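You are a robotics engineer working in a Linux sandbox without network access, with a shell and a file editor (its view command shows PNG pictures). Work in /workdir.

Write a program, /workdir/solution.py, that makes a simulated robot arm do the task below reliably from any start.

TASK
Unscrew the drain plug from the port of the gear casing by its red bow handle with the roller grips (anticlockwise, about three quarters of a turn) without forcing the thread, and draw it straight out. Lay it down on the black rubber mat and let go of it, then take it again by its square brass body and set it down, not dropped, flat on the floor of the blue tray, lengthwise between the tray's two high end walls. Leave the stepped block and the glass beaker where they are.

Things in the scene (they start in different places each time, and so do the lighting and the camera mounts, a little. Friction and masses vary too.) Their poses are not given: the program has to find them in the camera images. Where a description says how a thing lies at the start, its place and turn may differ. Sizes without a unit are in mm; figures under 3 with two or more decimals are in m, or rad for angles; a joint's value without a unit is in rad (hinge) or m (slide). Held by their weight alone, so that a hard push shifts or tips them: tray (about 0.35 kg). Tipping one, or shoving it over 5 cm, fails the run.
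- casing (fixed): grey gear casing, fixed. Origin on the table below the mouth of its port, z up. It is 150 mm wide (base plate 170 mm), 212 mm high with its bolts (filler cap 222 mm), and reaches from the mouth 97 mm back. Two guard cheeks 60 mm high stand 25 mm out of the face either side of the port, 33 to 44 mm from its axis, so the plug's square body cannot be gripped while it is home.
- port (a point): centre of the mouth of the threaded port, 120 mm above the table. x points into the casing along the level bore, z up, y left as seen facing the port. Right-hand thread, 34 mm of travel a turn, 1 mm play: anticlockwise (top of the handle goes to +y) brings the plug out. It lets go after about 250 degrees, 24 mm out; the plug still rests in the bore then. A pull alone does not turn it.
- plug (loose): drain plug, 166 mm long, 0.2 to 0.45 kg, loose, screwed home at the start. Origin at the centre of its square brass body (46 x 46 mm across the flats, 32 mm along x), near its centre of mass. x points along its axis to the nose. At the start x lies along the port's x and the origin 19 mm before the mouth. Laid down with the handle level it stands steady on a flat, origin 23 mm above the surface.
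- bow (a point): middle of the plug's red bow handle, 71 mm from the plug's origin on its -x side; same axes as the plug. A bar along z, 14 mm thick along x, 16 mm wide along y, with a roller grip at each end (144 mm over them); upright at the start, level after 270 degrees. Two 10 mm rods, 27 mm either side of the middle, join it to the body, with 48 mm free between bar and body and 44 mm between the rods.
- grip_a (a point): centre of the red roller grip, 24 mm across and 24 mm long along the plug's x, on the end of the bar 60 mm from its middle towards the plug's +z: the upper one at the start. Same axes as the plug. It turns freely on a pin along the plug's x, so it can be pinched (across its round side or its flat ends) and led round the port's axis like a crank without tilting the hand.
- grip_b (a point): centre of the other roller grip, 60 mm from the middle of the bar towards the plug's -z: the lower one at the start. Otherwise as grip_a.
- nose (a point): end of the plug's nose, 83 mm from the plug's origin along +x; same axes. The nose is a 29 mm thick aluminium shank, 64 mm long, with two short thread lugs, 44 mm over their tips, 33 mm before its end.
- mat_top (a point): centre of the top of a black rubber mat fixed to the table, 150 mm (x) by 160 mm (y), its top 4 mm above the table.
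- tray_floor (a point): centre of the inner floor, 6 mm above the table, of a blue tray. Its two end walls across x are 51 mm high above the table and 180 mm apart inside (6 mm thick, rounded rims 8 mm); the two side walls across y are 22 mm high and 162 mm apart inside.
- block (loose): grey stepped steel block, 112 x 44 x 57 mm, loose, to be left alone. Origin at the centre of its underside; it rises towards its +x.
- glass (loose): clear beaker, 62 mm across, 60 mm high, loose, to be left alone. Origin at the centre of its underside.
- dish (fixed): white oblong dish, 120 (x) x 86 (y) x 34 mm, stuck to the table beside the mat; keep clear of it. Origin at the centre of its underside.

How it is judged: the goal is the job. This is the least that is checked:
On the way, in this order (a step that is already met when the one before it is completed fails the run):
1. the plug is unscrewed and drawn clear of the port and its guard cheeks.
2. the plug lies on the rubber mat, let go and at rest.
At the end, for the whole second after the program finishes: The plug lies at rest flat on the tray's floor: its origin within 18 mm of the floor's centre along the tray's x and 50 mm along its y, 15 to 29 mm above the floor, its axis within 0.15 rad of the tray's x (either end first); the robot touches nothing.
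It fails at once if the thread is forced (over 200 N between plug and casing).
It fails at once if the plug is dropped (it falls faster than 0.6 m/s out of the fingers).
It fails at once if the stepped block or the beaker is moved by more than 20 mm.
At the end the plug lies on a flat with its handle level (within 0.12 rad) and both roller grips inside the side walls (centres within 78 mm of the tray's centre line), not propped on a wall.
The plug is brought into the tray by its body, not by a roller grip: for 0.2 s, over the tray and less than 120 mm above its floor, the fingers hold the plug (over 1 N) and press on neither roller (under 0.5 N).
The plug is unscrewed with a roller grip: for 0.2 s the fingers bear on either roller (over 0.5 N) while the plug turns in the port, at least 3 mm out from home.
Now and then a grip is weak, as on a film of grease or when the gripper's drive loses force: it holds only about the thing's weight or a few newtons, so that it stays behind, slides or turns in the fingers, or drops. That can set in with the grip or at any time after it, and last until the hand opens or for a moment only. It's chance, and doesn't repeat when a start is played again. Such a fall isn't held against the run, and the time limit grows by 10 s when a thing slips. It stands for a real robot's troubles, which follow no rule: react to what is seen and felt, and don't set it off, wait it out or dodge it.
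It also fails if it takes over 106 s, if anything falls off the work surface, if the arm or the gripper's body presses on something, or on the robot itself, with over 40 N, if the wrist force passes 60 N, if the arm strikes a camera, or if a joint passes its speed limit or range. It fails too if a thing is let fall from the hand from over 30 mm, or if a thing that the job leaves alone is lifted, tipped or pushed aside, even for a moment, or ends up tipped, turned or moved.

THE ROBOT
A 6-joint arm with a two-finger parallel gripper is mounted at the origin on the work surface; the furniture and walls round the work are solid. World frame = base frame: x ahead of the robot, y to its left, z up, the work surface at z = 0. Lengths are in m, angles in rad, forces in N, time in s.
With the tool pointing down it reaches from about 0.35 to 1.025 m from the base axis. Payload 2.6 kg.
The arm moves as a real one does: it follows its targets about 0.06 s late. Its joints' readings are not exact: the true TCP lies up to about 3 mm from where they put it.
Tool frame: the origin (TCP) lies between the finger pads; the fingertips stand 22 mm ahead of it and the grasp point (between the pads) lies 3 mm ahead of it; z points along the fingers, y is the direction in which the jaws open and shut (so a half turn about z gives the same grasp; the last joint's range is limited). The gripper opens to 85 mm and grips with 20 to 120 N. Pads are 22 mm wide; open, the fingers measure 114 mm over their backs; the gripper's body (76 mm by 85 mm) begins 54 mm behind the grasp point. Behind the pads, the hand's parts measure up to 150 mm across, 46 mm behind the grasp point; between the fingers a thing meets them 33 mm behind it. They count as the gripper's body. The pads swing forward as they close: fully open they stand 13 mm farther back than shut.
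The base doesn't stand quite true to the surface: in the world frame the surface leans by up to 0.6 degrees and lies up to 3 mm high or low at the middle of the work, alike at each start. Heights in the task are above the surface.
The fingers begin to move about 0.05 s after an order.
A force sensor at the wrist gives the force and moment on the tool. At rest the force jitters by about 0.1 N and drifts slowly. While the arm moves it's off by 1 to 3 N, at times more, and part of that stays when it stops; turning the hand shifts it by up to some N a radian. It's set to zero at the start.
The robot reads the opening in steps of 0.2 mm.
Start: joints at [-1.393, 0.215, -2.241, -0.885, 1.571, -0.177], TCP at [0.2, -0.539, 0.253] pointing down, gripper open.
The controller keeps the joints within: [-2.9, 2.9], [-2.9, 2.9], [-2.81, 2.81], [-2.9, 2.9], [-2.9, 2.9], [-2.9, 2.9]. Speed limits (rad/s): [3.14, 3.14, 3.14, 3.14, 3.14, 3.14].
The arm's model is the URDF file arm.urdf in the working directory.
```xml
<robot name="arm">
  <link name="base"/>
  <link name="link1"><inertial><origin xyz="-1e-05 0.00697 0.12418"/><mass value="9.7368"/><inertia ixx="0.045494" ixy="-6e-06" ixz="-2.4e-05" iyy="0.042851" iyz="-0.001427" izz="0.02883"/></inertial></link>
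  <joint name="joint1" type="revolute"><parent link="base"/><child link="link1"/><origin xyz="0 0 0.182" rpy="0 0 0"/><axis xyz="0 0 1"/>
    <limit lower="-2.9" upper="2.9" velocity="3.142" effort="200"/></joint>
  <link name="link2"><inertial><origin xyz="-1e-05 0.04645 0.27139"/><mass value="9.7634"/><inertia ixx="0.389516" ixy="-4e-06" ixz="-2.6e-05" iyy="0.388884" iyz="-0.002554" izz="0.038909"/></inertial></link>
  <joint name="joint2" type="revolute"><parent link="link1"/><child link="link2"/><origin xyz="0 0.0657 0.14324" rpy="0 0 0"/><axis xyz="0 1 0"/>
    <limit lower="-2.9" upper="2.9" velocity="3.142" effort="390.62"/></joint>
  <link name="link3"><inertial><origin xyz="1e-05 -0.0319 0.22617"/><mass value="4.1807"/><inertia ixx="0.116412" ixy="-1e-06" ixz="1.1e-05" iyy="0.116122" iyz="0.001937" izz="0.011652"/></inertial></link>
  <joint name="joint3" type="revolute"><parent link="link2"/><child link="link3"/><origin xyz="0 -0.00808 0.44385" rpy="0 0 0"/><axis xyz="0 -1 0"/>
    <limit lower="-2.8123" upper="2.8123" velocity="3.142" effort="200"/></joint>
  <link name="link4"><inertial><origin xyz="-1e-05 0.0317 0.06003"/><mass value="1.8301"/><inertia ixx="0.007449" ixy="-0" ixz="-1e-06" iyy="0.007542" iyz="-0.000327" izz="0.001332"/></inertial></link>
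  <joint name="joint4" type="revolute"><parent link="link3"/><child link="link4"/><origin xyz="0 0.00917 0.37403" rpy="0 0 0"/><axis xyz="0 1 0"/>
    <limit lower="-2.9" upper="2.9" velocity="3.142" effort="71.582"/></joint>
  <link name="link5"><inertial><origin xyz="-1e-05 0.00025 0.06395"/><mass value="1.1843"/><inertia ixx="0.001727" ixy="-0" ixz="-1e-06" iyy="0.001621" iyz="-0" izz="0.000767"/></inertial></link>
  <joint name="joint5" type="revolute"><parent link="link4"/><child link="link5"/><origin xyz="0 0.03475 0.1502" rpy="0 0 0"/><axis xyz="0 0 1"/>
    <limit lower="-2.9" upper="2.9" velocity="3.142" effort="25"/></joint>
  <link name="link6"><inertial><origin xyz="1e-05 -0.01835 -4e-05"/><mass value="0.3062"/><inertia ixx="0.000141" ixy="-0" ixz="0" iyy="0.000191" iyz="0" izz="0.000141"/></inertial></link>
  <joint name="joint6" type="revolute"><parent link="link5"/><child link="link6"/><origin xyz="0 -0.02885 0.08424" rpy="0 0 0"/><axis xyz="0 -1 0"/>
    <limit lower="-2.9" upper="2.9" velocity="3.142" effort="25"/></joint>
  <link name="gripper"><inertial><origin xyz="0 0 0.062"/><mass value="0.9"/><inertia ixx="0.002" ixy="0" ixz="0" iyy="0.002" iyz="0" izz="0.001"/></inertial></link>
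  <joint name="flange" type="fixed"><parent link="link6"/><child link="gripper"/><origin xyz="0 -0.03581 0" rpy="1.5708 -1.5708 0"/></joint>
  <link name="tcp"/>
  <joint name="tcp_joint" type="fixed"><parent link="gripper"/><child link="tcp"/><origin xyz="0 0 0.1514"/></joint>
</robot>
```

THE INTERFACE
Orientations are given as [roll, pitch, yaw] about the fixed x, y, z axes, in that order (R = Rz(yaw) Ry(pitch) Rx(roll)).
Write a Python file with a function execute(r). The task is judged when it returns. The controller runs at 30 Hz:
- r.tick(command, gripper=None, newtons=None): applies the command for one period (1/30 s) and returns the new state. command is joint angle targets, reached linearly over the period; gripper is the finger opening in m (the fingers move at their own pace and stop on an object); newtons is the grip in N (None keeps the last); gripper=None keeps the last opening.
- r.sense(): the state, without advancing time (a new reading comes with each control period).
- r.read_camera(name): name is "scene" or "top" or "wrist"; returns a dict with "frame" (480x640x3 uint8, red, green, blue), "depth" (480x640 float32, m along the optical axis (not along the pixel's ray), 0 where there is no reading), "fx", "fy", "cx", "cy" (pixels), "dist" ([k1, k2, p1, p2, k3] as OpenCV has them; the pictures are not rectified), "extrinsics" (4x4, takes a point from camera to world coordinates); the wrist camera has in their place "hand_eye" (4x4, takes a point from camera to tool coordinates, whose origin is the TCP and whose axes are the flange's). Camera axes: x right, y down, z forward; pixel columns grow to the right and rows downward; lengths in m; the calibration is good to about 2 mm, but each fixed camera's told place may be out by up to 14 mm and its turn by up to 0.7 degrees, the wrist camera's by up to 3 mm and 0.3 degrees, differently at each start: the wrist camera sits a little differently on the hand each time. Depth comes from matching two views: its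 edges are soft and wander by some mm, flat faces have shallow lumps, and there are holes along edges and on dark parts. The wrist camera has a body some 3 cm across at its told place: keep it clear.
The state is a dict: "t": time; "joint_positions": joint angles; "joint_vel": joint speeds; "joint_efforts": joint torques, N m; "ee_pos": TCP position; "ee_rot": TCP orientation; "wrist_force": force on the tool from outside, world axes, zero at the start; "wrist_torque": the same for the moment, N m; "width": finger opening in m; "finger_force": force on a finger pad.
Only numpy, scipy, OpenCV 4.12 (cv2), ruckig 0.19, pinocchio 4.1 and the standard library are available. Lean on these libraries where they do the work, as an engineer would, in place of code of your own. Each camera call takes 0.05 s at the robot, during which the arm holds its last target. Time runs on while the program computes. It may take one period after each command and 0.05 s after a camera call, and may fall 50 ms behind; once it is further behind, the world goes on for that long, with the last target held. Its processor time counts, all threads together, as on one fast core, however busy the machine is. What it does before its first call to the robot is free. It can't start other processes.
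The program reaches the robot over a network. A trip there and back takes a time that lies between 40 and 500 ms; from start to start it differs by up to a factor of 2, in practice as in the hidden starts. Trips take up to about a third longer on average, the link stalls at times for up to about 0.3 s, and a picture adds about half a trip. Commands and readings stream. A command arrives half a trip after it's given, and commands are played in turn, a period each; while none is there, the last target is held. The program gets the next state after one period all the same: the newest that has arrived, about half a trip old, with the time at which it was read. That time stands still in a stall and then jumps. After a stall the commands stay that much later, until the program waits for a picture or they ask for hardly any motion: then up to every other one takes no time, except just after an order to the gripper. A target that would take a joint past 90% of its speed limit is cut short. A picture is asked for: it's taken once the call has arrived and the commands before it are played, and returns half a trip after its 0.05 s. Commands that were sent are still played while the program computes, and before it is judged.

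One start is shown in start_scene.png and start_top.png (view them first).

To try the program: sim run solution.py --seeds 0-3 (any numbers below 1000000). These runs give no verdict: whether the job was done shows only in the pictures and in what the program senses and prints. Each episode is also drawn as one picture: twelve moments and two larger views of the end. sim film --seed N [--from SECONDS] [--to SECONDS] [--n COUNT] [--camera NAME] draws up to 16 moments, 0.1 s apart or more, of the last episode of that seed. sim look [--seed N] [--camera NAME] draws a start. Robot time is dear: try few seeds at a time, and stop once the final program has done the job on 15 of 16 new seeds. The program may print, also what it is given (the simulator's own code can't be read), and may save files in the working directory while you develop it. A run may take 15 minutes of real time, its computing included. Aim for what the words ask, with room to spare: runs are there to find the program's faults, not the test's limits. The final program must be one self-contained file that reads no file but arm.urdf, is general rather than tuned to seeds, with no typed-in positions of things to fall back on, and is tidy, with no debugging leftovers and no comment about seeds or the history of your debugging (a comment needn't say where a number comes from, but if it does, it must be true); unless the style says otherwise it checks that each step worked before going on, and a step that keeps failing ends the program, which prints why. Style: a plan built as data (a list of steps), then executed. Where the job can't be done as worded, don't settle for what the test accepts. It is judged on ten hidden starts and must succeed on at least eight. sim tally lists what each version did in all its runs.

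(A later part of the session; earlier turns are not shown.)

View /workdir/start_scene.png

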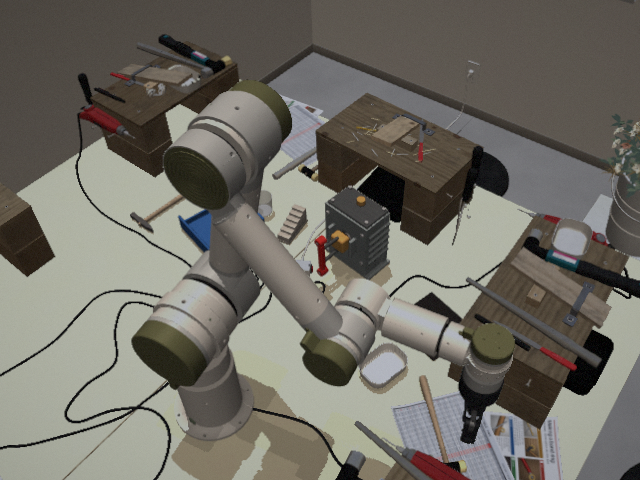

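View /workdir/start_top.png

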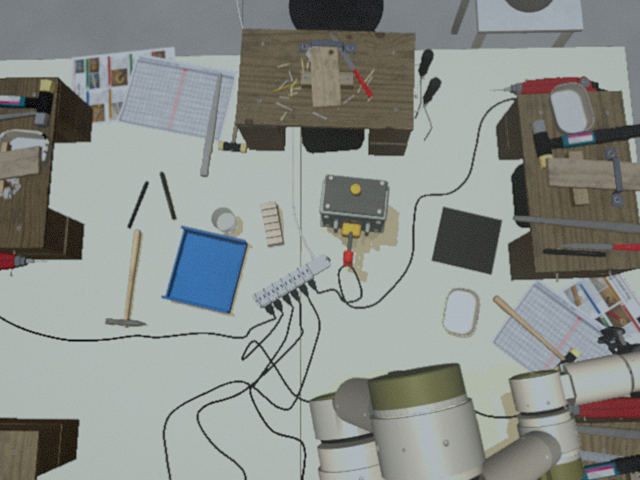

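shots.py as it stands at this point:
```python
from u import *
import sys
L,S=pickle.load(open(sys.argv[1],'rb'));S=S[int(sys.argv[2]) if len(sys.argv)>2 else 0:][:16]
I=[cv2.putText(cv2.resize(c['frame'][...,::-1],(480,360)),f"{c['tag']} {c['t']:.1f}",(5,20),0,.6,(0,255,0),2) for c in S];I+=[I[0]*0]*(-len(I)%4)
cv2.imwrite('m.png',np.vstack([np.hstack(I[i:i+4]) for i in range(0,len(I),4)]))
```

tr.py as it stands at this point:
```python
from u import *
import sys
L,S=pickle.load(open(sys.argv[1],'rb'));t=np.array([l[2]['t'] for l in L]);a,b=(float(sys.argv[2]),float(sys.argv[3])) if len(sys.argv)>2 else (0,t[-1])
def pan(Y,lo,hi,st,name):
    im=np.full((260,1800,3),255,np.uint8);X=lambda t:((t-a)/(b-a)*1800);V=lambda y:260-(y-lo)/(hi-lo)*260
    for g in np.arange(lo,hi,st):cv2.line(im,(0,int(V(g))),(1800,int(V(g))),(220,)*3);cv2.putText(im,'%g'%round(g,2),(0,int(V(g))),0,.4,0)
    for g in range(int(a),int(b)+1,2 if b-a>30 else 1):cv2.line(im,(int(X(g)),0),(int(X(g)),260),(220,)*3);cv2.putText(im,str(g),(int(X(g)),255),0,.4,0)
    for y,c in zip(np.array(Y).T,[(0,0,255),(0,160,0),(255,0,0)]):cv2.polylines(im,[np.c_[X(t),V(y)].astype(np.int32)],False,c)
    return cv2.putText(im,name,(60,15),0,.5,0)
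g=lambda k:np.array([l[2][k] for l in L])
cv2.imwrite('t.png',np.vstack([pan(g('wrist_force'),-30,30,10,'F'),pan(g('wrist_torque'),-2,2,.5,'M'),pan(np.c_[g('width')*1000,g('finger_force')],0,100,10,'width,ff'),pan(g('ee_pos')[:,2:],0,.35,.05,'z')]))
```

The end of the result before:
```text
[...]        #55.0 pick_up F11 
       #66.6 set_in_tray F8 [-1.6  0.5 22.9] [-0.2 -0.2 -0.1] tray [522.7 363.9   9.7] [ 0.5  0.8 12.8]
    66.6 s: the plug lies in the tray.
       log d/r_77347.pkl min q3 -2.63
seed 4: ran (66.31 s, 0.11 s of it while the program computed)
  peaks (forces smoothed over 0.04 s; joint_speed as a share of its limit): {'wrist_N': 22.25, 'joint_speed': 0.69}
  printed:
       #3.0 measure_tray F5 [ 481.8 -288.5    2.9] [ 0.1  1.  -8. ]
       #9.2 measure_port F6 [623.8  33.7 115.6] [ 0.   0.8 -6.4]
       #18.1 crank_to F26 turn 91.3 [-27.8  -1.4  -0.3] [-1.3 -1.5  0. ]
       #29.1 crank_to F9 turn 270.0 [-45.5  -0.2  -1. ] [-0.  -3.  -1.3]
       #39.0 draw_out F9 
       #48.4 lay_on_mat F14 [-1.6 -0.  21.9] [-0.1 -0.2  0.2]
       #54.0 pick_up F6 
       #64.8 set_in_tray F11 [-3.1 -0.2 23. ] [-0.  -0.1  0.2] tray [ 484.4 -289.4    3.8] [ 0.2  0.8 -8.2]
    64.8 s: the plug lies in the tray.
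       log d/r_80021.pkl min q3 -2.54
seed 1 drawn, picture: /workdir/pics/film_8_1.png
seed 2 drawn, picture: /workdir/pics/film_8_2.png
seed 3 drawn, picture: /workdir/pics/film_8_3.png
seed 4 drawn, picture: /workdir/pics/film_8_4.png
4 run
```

```bash
cd /workdir; python3 shots.py d/r_78647.pkl 4; python3 tr.py d/r_80021.pkl 10 17; cp t.png t0.png; python3 tr.py d/r_78647.pkl 33 81
```

View /workdir/pics/film_8_2.png

View /workdir/t.png

View /workdir/t0.png

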